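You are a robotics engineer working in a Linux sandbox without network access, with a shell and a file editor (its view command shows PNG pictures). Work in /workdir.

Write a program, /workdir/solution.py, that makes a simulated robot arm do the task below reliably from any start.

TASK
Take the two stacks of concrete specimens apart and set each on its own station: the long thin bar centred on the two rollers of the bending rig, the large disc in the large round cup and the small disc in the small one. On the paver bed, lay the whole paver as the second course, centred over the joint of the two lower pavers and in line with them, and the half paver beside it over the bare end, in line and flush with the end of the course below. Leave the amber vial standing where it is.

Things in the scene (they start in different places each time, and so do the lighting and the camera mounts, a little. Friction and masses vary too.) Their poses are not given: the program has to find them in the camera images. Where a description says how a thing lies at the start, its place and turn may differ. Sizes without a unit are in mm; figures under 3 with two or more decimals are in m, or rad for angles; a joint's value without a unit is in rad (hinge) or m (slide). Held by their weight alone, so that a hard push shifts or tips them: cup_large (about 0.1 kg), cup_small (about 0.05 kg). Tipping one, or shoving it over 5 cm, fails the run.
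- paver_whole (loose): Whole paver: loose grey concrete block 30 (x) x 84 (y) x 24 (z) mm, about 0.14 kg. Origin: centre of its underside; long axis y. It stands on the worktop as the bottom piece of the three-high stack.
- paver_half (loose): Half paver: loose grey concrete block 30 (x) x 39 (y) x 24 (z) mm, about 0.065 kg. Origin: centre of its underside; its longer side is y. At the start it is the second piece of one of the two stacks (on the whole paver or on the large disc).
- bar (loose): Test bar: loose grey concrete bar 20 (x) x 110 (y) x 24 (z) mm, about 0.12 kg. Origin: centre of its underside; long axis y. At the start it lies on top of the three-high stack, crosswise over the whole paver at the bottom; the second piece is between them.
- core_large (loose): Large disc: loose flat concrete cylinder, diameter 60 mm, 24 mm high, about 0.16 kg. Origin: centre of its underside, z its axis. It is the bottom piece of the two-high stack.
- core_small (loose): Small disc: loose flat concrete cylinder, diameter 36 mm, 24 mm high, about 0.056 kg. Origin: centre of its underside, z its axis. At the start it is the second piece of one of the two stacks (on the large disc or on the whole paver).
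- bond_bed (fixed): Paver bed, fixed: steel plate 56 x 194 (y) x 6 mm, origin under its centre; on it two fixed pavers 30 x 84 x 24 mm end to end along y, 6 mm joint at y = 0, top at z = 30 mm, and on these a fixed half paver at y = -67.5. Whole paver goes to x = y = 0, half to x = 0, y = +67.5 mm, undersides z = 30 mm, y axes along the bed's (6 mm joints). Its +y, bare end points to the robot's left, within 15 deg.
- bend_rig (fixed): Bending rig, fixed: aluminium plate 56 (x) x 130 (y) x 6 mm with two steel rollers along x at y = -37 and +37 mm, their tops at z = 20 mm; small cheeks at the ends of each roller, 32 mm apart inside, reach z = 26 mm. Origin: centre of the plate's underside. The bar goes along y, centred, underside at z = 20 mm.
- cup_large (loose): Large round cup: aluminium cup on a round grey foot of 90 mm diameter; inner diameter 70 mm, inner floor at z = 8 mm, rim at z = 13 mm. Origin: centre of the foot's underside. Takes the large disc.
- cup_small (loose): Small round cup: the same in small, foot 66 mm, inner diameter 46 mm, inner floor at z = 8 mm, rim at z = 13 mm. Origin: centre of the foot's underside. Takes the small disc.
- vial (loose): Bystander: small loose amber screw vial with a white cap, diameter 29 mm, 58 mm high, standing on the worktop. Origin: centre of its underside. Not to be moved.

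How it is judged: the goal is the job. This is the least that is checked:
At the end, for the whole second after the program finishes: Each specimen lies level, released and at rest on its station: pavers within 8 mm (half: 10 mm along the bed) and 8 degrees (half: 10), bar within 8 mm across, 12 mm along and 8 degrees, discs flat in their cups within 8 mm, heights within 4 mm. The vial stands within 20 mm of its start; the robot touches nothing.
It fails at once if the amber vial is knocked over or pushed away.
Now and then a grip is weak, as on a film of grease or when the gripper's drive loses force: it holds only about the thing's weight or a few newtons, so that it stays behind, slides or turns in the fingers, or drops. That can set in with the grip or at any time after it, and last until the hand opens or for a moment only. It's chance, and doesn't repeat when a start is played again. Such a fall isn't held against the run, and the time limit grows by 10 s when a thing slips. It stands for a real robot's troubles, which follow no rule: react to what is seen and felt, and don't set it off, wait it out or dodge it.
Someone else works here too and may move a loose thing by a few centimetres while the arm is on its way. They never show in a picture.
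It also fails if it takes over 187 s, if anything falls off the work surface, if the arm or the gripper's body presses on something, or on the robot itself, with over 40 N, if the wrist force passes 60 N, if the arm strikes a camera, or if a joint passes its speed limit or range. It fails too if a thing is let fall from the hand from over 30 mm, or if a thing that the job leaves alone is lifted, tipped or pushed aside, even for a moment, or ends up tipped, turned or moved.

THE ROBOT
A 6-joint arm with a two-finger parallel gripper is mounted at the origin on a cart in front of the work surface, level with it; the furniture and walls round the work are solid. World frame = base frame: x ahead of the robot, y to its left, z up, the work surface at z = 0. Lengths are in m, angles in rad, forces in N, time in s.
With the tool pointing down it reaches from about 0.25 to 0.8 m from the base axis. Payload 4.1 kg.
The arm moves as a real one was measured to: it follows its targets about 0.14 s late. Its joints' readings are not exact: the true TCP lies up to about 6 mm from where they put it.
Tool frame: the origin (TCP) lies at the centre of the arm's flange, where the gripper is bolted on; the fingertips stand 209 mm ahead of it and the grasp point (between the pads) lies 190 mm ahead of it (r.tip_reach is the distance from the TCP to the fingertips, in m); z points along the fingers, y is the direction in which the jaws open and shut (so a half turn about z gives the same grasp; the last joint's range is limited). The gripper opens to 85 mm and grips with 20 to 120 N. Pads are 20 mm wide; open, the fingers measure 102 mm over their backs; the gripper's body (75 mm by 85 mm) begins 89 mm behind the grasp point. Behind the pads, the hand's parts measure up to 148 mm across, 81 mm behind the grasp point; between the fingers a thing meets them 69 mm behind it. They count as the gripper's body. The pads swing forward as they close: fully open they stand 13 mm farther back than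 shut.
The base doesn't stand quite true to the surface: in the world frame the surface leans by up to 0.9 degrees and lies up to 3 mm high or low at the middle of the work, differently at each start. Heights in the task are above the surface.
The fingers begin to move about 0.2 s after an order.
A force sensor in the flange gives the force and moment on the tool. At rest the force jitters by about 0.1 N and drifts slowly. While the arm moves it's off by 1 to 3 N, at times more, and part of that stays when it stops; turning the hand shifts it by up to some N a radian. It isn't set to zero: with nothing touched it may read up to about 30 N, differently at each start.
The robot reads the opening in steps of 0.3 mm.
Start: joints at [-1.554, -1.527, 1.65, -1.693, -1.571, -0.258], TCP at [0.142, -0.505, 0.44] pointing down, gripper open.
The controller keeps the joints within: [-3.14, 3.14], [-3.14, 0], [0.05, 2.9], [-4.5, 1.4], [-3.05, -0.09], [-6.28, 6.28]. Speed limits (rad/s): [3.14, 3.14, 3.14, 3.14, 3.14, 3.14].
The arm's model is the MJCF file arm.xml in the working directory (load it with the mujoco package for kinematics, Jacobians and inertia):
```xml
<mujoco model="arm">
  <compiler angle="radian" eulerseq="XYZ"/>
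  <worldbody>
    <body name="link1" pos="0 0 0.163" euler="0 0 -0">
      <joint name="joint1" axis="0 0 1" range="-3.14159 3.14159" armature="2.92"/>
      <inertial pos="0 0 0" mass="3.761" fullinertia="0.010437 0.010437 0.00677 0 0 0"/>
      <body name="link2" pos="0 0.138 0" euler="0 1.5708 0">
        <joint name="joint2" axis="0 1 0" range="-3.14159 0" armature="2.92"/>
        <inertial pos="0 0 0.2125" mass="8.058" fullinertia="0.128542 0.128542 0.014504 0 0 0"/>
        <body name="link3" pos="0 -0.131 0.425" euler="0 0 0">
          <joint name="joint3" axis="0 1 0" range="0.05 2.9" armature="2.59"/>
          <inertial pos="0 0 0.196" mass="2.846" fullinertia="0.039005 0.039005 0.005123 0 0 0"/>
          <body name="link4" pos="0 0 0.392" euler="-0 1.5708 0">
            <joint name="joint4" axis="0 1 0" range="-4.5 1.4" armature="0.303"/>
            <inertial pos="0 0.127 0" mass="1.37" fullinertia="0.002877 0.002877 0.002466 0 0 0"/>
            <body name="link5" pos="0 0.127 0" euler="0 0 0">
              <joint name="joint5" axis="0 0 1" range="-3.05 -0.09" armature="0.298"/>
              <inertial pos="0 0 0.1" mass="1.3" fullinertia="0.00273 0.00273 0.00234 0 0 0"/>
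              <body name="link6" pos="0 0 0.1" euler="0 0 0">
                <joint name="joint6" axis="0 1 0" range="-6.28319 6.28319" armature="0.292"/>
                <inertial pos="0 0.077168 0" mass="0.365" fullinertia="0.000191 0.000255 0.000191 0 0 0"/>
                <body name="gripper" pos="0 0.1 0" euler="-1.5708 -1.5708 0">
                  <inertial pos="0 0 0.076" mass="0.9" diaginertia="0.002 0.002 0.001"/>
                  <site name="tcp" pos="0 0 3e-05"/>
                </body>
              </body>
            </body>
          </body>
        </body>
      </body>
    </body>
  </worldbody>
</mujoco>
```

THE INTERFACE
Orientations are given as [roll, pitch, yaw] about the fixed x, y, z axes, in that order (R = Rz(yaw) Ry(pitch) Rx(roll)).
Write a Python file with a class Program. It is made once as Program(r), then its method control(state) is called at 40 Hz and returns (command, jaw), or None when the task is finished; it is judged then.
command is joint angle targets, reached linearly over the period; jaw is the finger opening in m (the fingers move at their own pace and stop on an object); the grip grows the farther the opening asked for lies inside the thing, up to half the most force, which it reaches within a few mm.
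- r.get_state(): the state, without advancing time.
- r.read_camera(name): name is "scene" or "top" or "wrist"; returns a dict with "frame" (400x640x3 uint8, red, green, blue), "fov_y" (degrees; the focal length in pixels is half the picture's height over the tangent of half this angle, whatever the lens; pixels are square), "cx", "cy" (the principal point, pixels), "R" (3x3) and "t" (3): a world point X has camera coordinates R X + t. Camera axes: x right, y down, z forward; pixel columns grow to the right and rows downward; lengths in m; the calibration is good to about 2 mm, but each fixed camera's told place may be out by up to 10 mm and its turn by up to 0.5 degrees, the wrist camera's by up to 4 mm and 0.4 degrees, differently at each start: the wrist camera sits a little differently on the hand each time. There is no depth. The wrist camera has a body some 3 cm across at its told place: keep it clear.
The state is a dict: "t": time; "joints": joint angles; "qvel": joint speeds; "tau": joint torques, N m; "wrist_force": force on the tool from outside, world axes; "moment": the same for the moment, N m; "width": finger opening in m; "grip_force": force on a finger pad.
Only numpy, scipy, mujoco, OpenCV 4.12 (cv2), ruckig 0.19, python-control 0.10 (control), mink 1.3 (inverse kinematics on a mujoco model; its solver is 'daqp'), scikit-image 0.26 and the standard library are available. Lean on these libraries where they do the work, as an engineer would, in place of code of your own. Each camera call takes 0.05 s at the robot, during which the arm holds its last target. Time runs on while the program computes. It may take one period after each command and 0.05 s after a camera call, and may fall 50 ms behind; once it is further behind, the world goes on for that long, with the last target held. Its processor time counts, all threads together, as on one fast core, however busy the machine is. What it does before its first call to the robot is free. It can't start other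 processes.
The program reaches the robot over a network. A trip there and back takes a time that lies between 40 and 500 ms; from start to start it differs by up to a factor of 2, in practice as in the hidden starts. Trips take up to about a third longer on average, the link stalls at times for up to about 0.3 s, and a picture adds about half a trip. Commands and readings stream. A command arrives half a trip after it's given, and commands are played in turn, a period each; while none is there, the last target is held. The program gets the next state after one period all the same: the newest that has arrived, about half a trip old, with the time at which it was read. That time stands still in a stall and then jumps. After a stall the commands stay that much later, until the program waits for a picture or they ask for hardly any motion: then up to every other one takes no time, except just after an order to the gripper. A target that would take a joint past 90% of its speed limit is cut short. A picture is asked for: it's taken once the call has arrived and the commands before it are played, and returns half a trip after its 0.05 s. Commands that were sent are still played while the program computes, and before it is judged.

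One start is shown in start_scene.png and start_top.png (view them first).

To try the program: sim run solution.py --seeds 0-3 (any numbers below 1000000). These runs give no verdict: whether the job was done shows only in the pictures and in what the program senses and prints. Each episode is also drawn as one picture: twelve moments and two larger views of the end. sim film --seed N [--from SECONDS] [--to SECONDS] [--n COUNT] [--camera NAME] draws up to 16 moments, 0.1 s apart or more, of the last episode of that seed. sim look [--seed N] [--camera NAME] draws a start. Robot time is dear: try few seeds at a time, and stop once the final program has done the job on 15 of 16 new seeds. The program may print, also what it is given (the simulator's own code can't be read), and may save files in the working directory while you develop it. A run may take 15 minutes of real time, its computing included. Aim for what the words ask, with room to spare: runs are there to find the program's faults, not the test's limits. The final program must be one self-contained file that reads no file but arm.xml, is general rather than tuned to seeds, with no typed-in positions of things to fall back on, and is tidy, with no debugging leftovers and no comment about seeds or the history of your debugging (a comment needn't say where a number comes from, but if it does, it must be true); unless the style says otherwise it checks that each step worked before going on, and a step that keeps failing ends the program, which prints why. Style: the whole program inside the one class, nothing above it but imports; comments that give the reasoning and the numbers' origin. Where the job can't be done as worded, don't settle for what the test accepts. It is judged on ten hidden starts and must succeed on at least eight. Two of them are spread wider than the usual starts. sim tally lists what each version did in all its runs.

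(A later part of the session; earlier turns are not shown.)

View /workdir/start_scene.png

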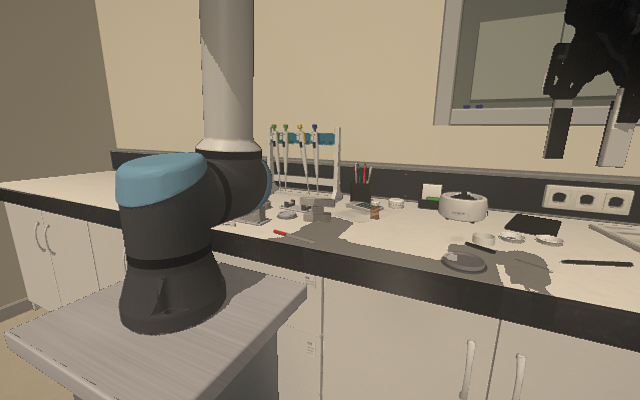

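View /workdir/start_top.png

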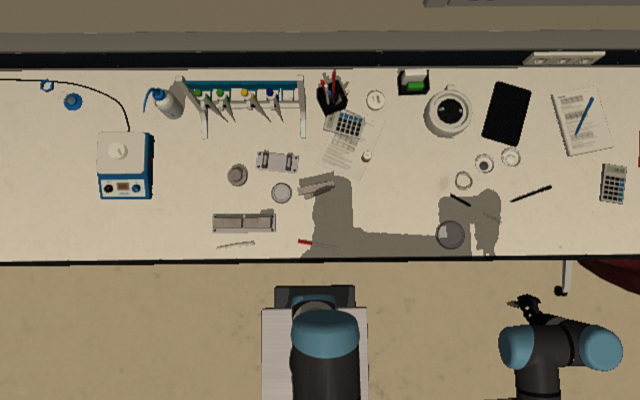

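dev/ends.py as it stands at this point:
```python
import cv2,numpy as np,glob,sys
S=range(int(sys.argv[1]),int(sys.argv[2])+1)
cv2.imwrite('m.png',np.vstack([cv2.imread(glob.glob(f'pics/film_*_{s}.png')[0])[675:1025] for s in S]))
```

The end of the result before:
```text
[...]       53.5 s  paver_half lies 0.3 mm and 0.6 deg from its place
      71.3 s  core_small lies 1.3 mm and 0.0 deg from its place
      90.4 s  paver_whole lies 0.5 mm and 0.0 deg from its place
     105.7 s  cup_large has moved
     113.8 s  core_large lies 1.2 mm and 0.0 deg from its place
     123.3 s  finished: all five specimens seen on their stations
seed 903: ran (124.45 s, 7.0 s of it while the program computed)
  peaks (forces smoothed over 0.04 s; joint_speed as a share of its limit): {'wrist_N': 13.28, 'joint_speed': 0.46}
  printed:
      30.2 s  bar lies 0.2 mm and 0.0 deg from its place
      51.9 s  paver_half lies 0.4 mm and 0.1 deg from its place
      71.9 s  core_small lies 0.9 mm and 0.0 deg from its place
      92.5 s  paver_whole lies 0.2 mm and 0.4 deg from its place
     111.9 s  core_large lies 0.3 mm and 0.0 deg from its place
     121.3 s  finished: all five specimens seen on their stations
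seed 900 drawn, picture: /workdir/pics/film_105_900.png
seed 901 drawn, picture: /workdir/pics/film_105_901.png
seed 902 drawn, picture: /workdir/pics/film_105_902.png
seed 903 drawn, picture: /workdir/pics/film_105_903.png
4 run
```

```bash
cd /workdir; sim run solution.py --seeds 904-907 | tee dev/h2.log; python dev/ends.py 900 903; cp m.png m0.png; python dev/ends.py 904 907
```

View /workdir/m0.png

View /workdir/m.png

```text
seed 904: ran (118.83 s, 7.16 s of it while the program computed)
  peaks (forces smoothed over 0.04 s; joint_speed as a share of its limit): {'wrist_N': 18.87, 'joint_speed': 0.47}; upsets: ['cup_large was moved 30 mm at 14.4 s']
  printed:
      30.8 s  bar lies 0.3 mm and 0.3 deg from its place
      48.7 s  paver_half lies 0.4 mm and 0.4 deg from its place
      68.1 s  core_small lies 0.9 mm and 0.0 deg from its place
      85.8 s  paver_whole lies 0.1 mm and 0.0 deg from its place
      99.0 s  cup_large has moved
     106.3 s  core_large lies 1.6 mm and 0.0 deg from its place
     115.5 s  finished: all five specimens seen on their stations
seed 905: ran (129.46 s, 6.78 s of it while the program computed)
  peaks (forces smoothed over 0.04 s; joint_speed as a share of its limit): {'wrist_N': 13.49, 'joint_speed': 0.58}; upsets: ['cup_large was moved 29 mm at 107.0 s']
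  printed:
      31.6 s  bar lies 0.3 mm and 0.1 deg from its place
      52.6 s  paver_half lies 0.1 mm and 0.5 deg from its place
      72.5 s  core_small lies 1.5 mm and 0.0 deg from its place
      94.3 s  paver_whole lies 0.9 mm and 0.0 deg from its place
     108.5 s  cup_large has moved
     116.5 s  core_large lies 0.5 mm and 0.0 deg from its place
     126.4 s  finished: all five specimens seen on their stations
seed 906: ran (129.82 s, 7.42 s of it while the program computed)
  peaks (forces smoothed over 0.04 s; joint_speed as a share of its limit): {'wrist_N': 17.61, 'joint_speed': 0.47}; upsets: ['cup_large was moved 26 mm at 14.7 s']
  printed:
      32.8 s  bar lies 0.4 mm and 0.4 deg from its place
      51.9 s  paver_half lies 0.5 mm and 0.7 deg from its place
      72.5 s  core_small lies 1.6 mm and 0.0 deg from its place
      92.3 s  paver_whole lies 0.9 mm and 0.0 deg from its place
     107.9 s  cup_large has moved
     116.3 s  core_large lies 0.5 mm and 0.0 deg from its place
     126.3 s  finished: all five specimens seen on their stations
seed 907: ran (119.08 s, 7.39 s of it while the program computed)
  peaks (forces smoothed over 0.04 s; joint_speed as a share of its limit): {'wrist_N': 17.07, 'joint_speed': 0.5}; upsets: ['cup_large was moved 28 mm at 14.4 s']
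  printed:
      30.2 s  bar lies 0.3 mm and 0.5 deg from its place
      50.7 s  paver_half lies 0.4 mm and 0.1 deg from its place
      68.4 s  core_small lies 1.0 mm and 0.0 deg from its place
      86.5 s  paver_whole lies 0.5 mm and 0.3 deg from its place
      99.1 s  cup_large has moved
     106.3 s  core_large lies 0.7 mm and 0.0 deg from its place
     115.7 s  finished: all five specimens seen on their stations
seed 904 drawn, picture: /workdir/pics/film_109_904.png
seed 905 drawn, picture: /workdir/pics/film_109_905.png
seed 906 drawn, picture: /workdir/pics/film_109_906.png
seed 907 drawn, picture: /workdir/pics/film_109_907.png
4 run
```

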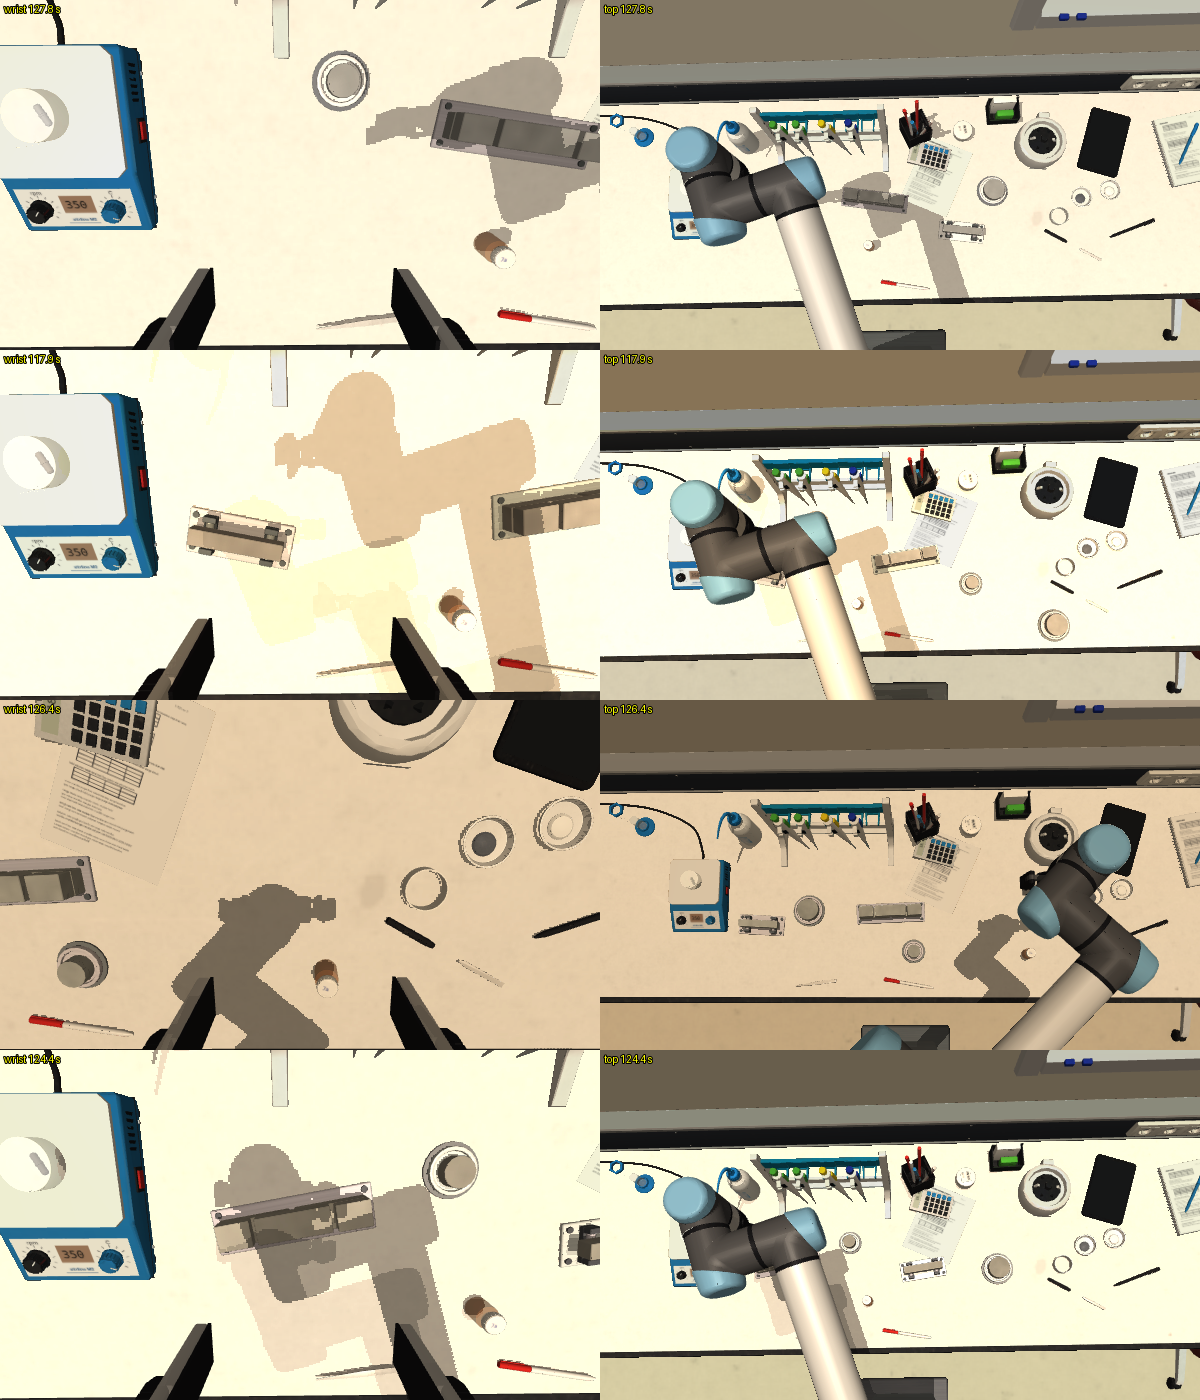

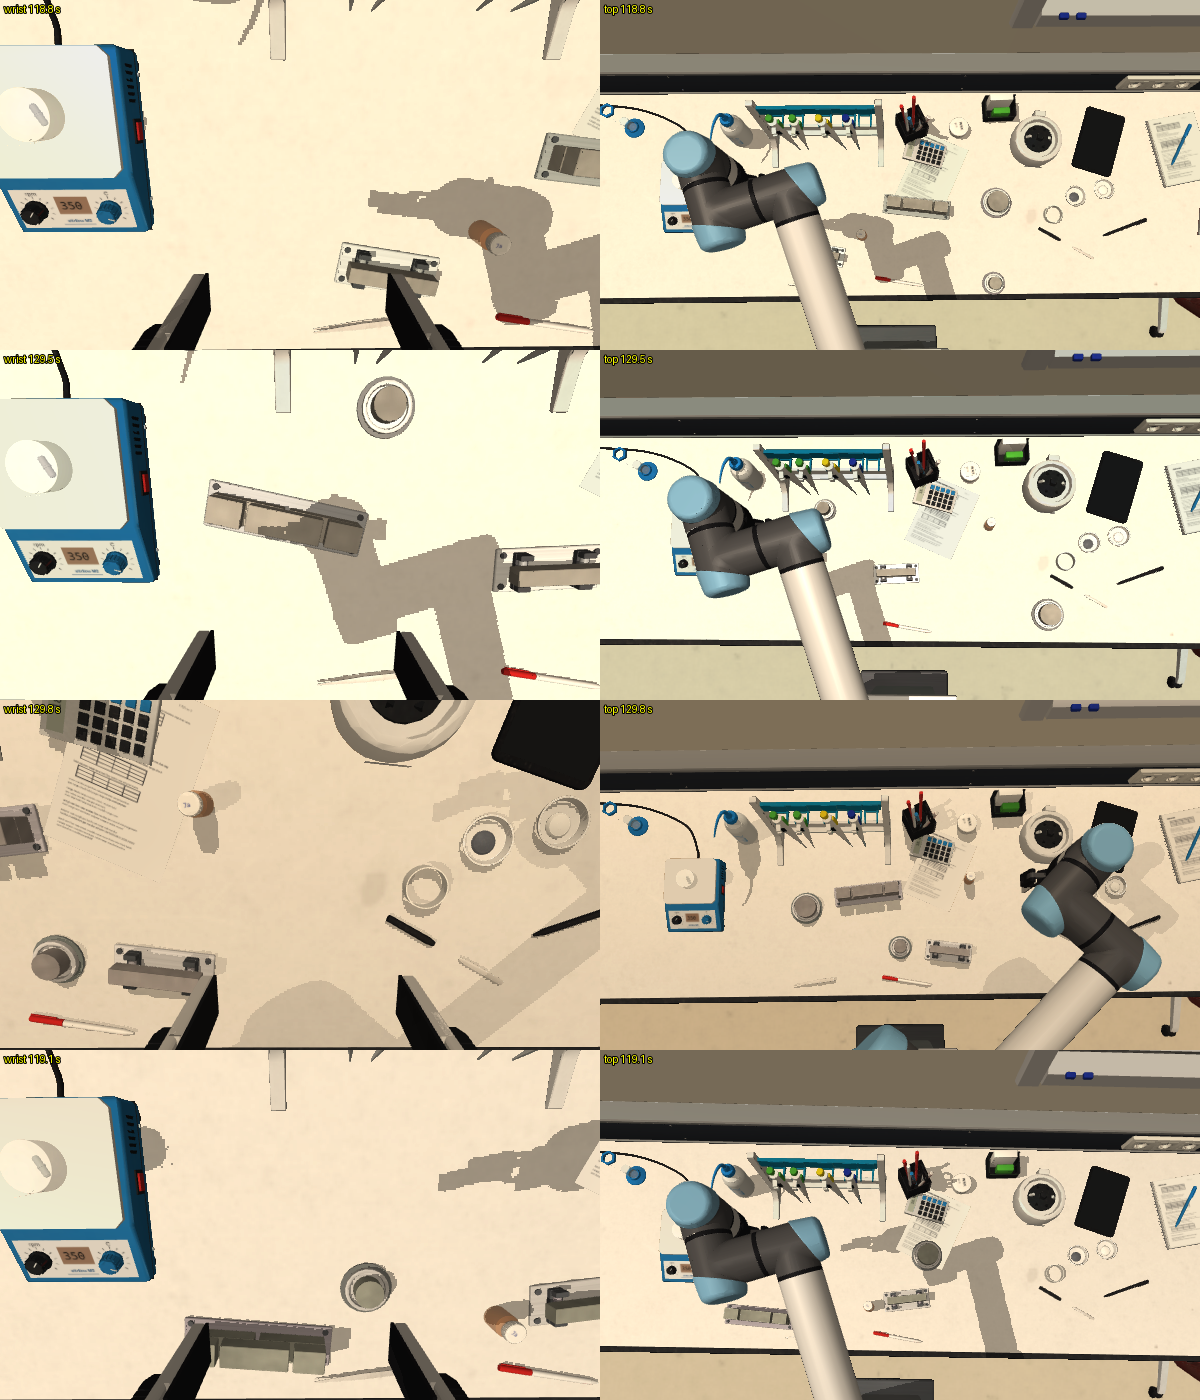

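```bash
cd /workdir; sim run solution.py --seeds 908-911 | tee dev/h3.log
```

```text
seed 908: ran (133.91 s, 9.96 s of it while the program computed)
  peaks (forces smoothed over 0.04 s; joint_speed as a share of its limit): {'wrist_N': 14.57, 'joint_speed': 0.55}
  printed:
      41.8 s  bar lies 0.3 mm and 0.1 deg from its place
      59.9 s  paver_half lies 0.8 mm and 0.8 deg from its place
      80.2 s  core_small lies 0.9 mm and 0.0 deg from its place
     100.2 s  paver_whole lies 1.1 mm and 0.1 deg from its place
     121.1 s  core_large lies 0.8 mm and 0.0 deg from its place
     130.5 s  finished: all five specimens seen on their stations
seed 909: ran (129.52 s, 7.45 s of it while the program computed)
  peaks (forces smoothed over 0.04 s; joint_speed as a share of its limit): {'wrist_N': 15.07, 'joint_speed': 0.54}; upsets: ['cup_large was moved 15 mm at 15.0 s']
  printed:
      32.4 s  bar lies 0.2 mm and 0.3 deg from its place
      51.0 s  paver_half lies 0.4 mm and 0.1 deg from its place
      72.7 s  core_small lies 0.8 mm and 0.0 deg from its place
      94.2 s  paver_whole lies 0.9 mm and 0.3 deg from its place
     108.3 s  cup_large has moved
     116.2 s  core_large lies 0.6 mm and 0.0 deg from its place
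     126.0 s  finished: all five specimens seen on their stations
seed 910: ran (113.08 s, 7.78 s of it while the program computed)
  peaks (forces smoothed over 0.04 s; joint_speed as a share of its limit): {'wrist_N': 16.67, 'joint_speed': 0.47}; upsets: ['cup_large was moved 20 mm at 16.4 s']
  printed:
      30.0 s  bar lies 0.2 mm and 0.1 deg from its place
      46.3 s  paver_half lies 0.4 mm and 0.1 deg from its place
      62.9 s  core_small lies 1.4 mm and 0.0 deg from its place
      79.6 s  paver_whole lies 0.5 mm and 0.9 deg from its place
      93.4 s  cup_large has moved
     100.6 s  core_large lies 1.6 mm and 0.0 deg from its place
     109.6 s  finished: all five specimens seen on their stations
seed 911: ran (132.42 s, 7.57 s of it while the program computed)
  peaks (forces smoothed over 0.04 s; joint_speed as a share of its limit): {'wrist_N': 18.74, 'joint_speed': 0.55}; upsets: ['cup_large was moved 19 mm at 32.7 s']
  printed:
      30.6 s  bar lies 0.1 mm and 0.6 deg from its place
      49.1 s  paver_half lies 0.4 mm and 0.7 deg from its place
      67.2 s  core_small lies 0.9 mm and 0.0 deg from its place
      77.0 s  paver_whole: it slipped out of the fingers
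     100.1 s  paver_whole lies 0.7 mm and 0.1 deg from its place
     112.2 s  cup_large has moved
     119.7 s  core_large lies 0.9 mm and 0.0 deg from its place
     129.3 s  finished: all five specimens seen on their stations
seed 908 drawn, picture: /workdir/pics/film_113_908.png
seed 909 drawn, picture: /workdir/pics/film_113_909.png
seed 910 drawn, picture: /workdir/pics/film_113_910.png
seed 911 drawn, picture: /workdir/pics/film_113_911.png
4 run
```

```bash
cd /workdir; sim run solution.py --seeds 912-915 | tee dev/h4.log; python dev/ends.py 908 911; cp m.png m0.png; python dev/ends.py 912 915; md5sum solution.py; sim tally | tail -15
```

View /workdir/m0.png

View /workdir/m.png

```text
seed 912: ran (145.25 s, 7.99 s of it while the program computed)
  peaks (forces smoothed over 0.04 s; joint_speed as a share of its limit): {'wrist_N': 13.54, 'joint_speed': 0.51}; upsets: ['cup_large was moved 35 mm at 13.2 s']
  printed:
      22.6 s  bar: it slipped out of the fingers
      43.6 s  bar lies 0.0 mm and 0.1 deg from its place
      61.5 s  paver_half lies 0.5 mm and 0.3 deg from its place
      79.5 s  core_small lies 0.7 mm and 0.0 deg from its place
      88.8 s  paver_whole: it slipped out of the fingers
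     111.7 s  paver_whole lies 0.2 mm and 0.1 deg from its place
     124.5 s  cup_large has moved
     132.2 s  core_large lies 1.5 mm and 0.0 deg from its place
     142.1 s  finished: all five specimens seen on their stations
seed 913: ran (117.17 s, 7.17 s of it while the program computed)
  peaks (forces smoothed over 0.04 s; joint_speed as a share of its limit): {'wrist_N': 20.47, 'joint_speed': 0.48}; upsets: ['cup_large was moved 17 mm at 23.6 s']
  printed:
      30.5 s  bar lies 0.1 mm and 0.2 deg from its place
      48.7 s  paver_half lies 0.5 mm and 0.4 deg from its place
      65.6 s  core_small lies 0.2 mm and 0.0 deg from its place
      83.6 s  paver_whole lies 0.8 mm and 0.0 deg from its place
      96.5 s  cup_large has moved
     104.5 s  core_large lies 0.3 mm and 0.0 deg from its place
     113.8 s  finished: all five specimens seen on their stations
seed 914: ran (119.95 s, 6.88 s of it while the program computed)
  peaks (forces smoothed over 0.04 s; joint_speed as a share of its limit): {'wrist_N': 14.15, 'joint_speed': 0.52}; upsets: ['cup_large was moved 20 mm at 16.6 s']
  printed:
      28.8 s  bar lies 0.2 mm and 0.5 deg from its place
      48.1 s  paver_half lies 0.4 mm and 0.5 deg from its place
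      67.4 s  core_small lies 0.2 mm and 0.0 deg from its place
      86.2 s  paver_whole lies 0.6 mm and 0.5 deg from its place
      99.1 s  cup_large has moved
     107.0 s  core_large lies 0.9 mm and 0.0 deg from its place
     116.7 s  finished: all five specimens seen on their stations
seed 915: ran (133.97 s, 7.03 s of it while the program computed)
  peaks (forces smoothed over 0.04 s; joint_speed as a share of its limit): {'wrist_N': 16.14, 'joint_speed': 0.52}
  printed:
      34.0 s  bar lies 0.6 mm and 0.3 deg from its place
      56.2 s  paver_half lies 0.8 mm and 0.2 deg from its place
      76.0 s  core_small lies 1.7 mm and 0.0 deg from its place
      96.4 s  paver_whole lies 0.2 mm and 0.3 deg from its place
     120.2 s  core_large lies 2.2 mm and 0.0 deg from its place
     130.5 s  finished: all five specimens seen on their stations
seed 912 drawn, picture: /workdir/pics/film_117_912.png
seed 913 drawn, picture: /workdir/pics/film_117_913.png
seed 914 drawn, picture: /workdir/pics/film_117_914.png
seed 915 drawn, picture: /workdir/pics/film_117_915.png
4 run
f9580c72f4dd7e16a962033a4fde6186  solution.py
versions 1-24: 66 runs
version 25, solution.py: 12 runs, on seeds 400-411; peak wrist force 42 N, highest fall 9 mm, largest shift of a thing to be left alone 0 mm
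version 26, dev/dbg.py: 1 runs, on seeds 410; peak wrist force 2 N, highest fall 0 mm, largest shift of a thing to be left alone 0 mm
version 27, dev/dbg.py: 1 runs, on seeds 410; peak wrist force 14 N, highest fall 1 mm, largest shift of a thing to be left alone 0 mm
version 28, dev/dbg.py: 1 runs, on seeds 118; peak wrist force 15 N, highest fall 0 mm, largest shift of a thing to be left alone 0 mm
version 29, solution.py: 8 runs, on seeds 500-507; peak wrist force 39 N, highest fall 0 mm, largest shift of a thing to be left alone 0 mm
version 30, dev/dbg.py: 1 runs, on seeds 505; peak wrist force 2 N, highest fall 0 mm, largest shift of a thing to be left alone 0 mm
version 31, dev/dbg.py: 1 runs, on seeds 505; peak wrist force 20 N, highest fall 0 mm, largest shift of a thing to be left alone 0 mm
version 32, dev/dbg.py: 4 runs, on seeds 665,678,725,801; peak wrist force 31 N, highest fall 1 mm, largest shift of a thing to be left alone 0 mm
version 33, solution.py: 4 runs, on seeds 800-803; peak wrist force 25 N, highest fall 6 mm, largest shift of a thing to be left alone 0 mm
version 34, dev/dbg.py: 1 runs, on seeds 652; peak wrist force 12 N, highest fall 0 mm, largest shift of a thing to be left alone 0 mm
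version 35, dev/dbg.py: 1 runs, on seeds 10; peak wrist force 12 N, highest fall 0 mm, largest shift of a thing to be left alone 0 mm
version 36, solution.py as it stands: 16 runs, on seeds 900-915; peak wrist force 20 N, highest fall 0 mm, largest shift of a thing to be left alone 0 mm
```

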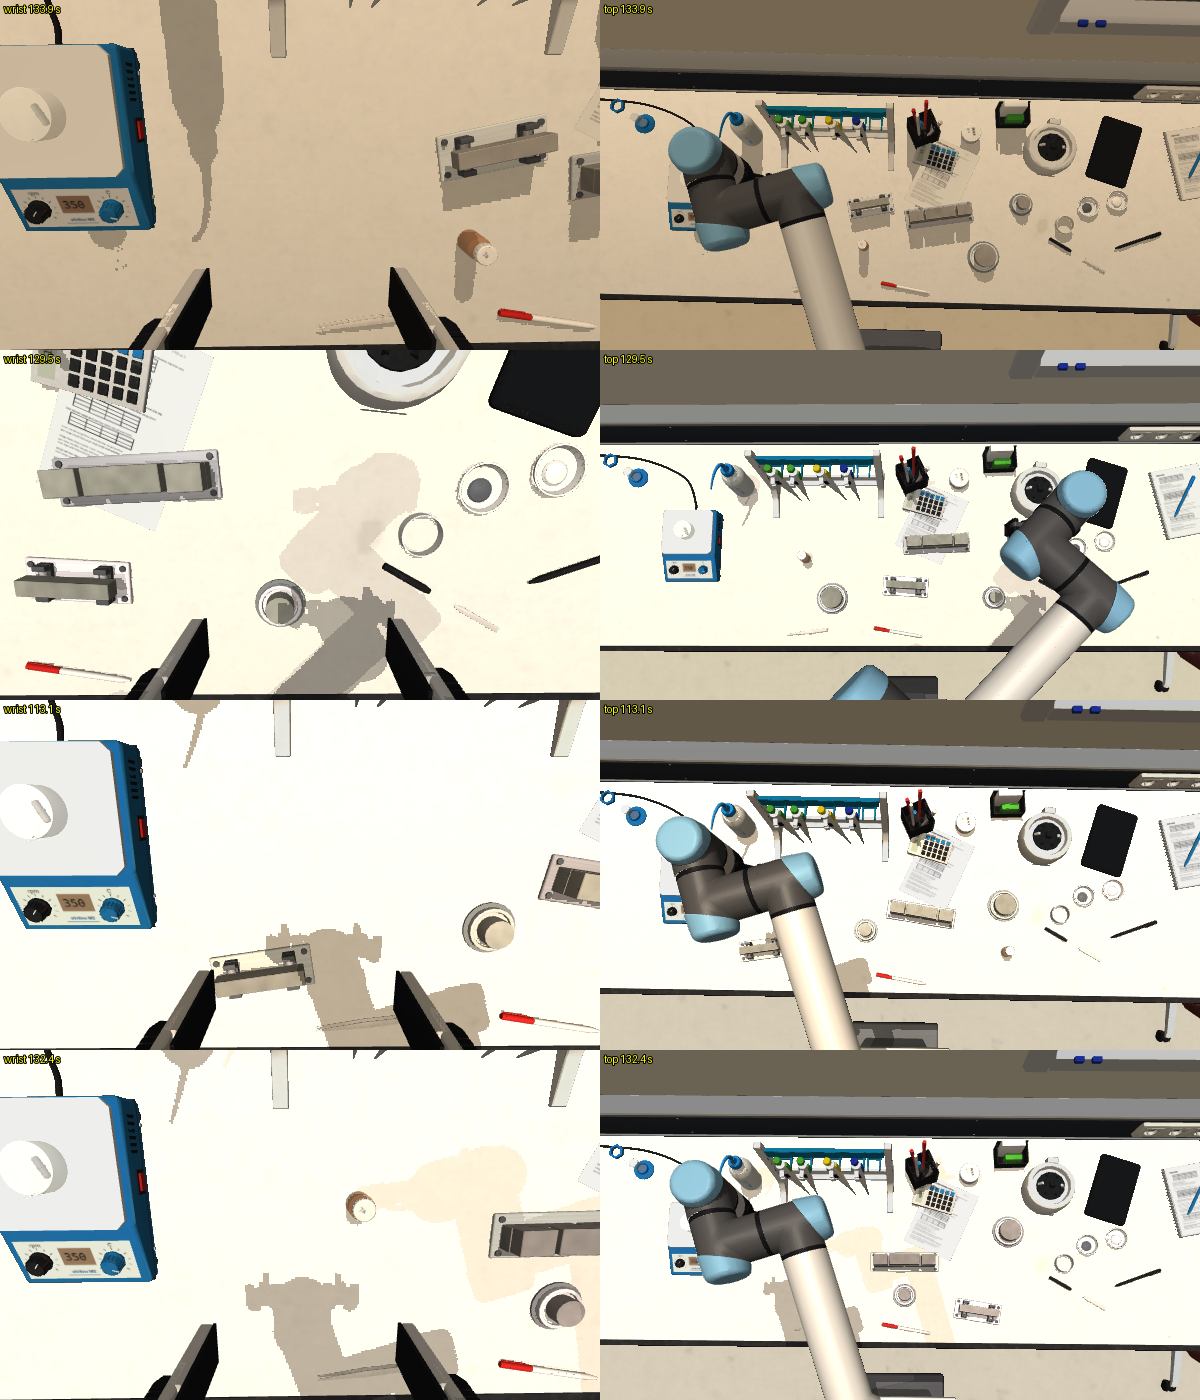

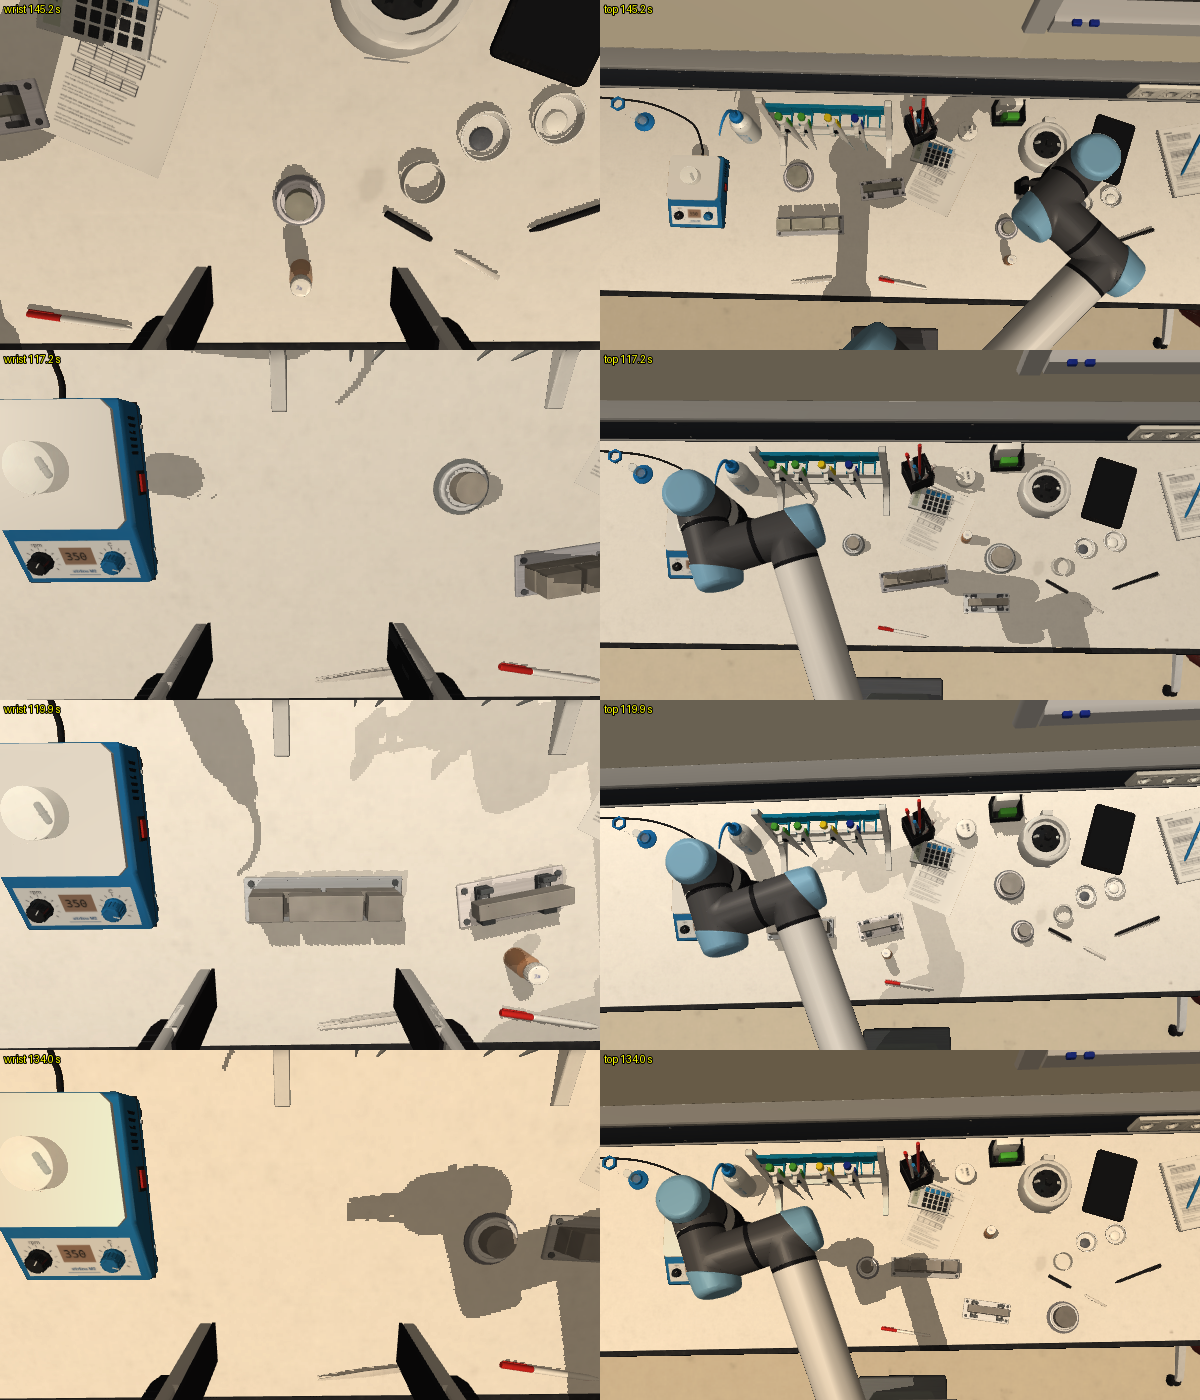

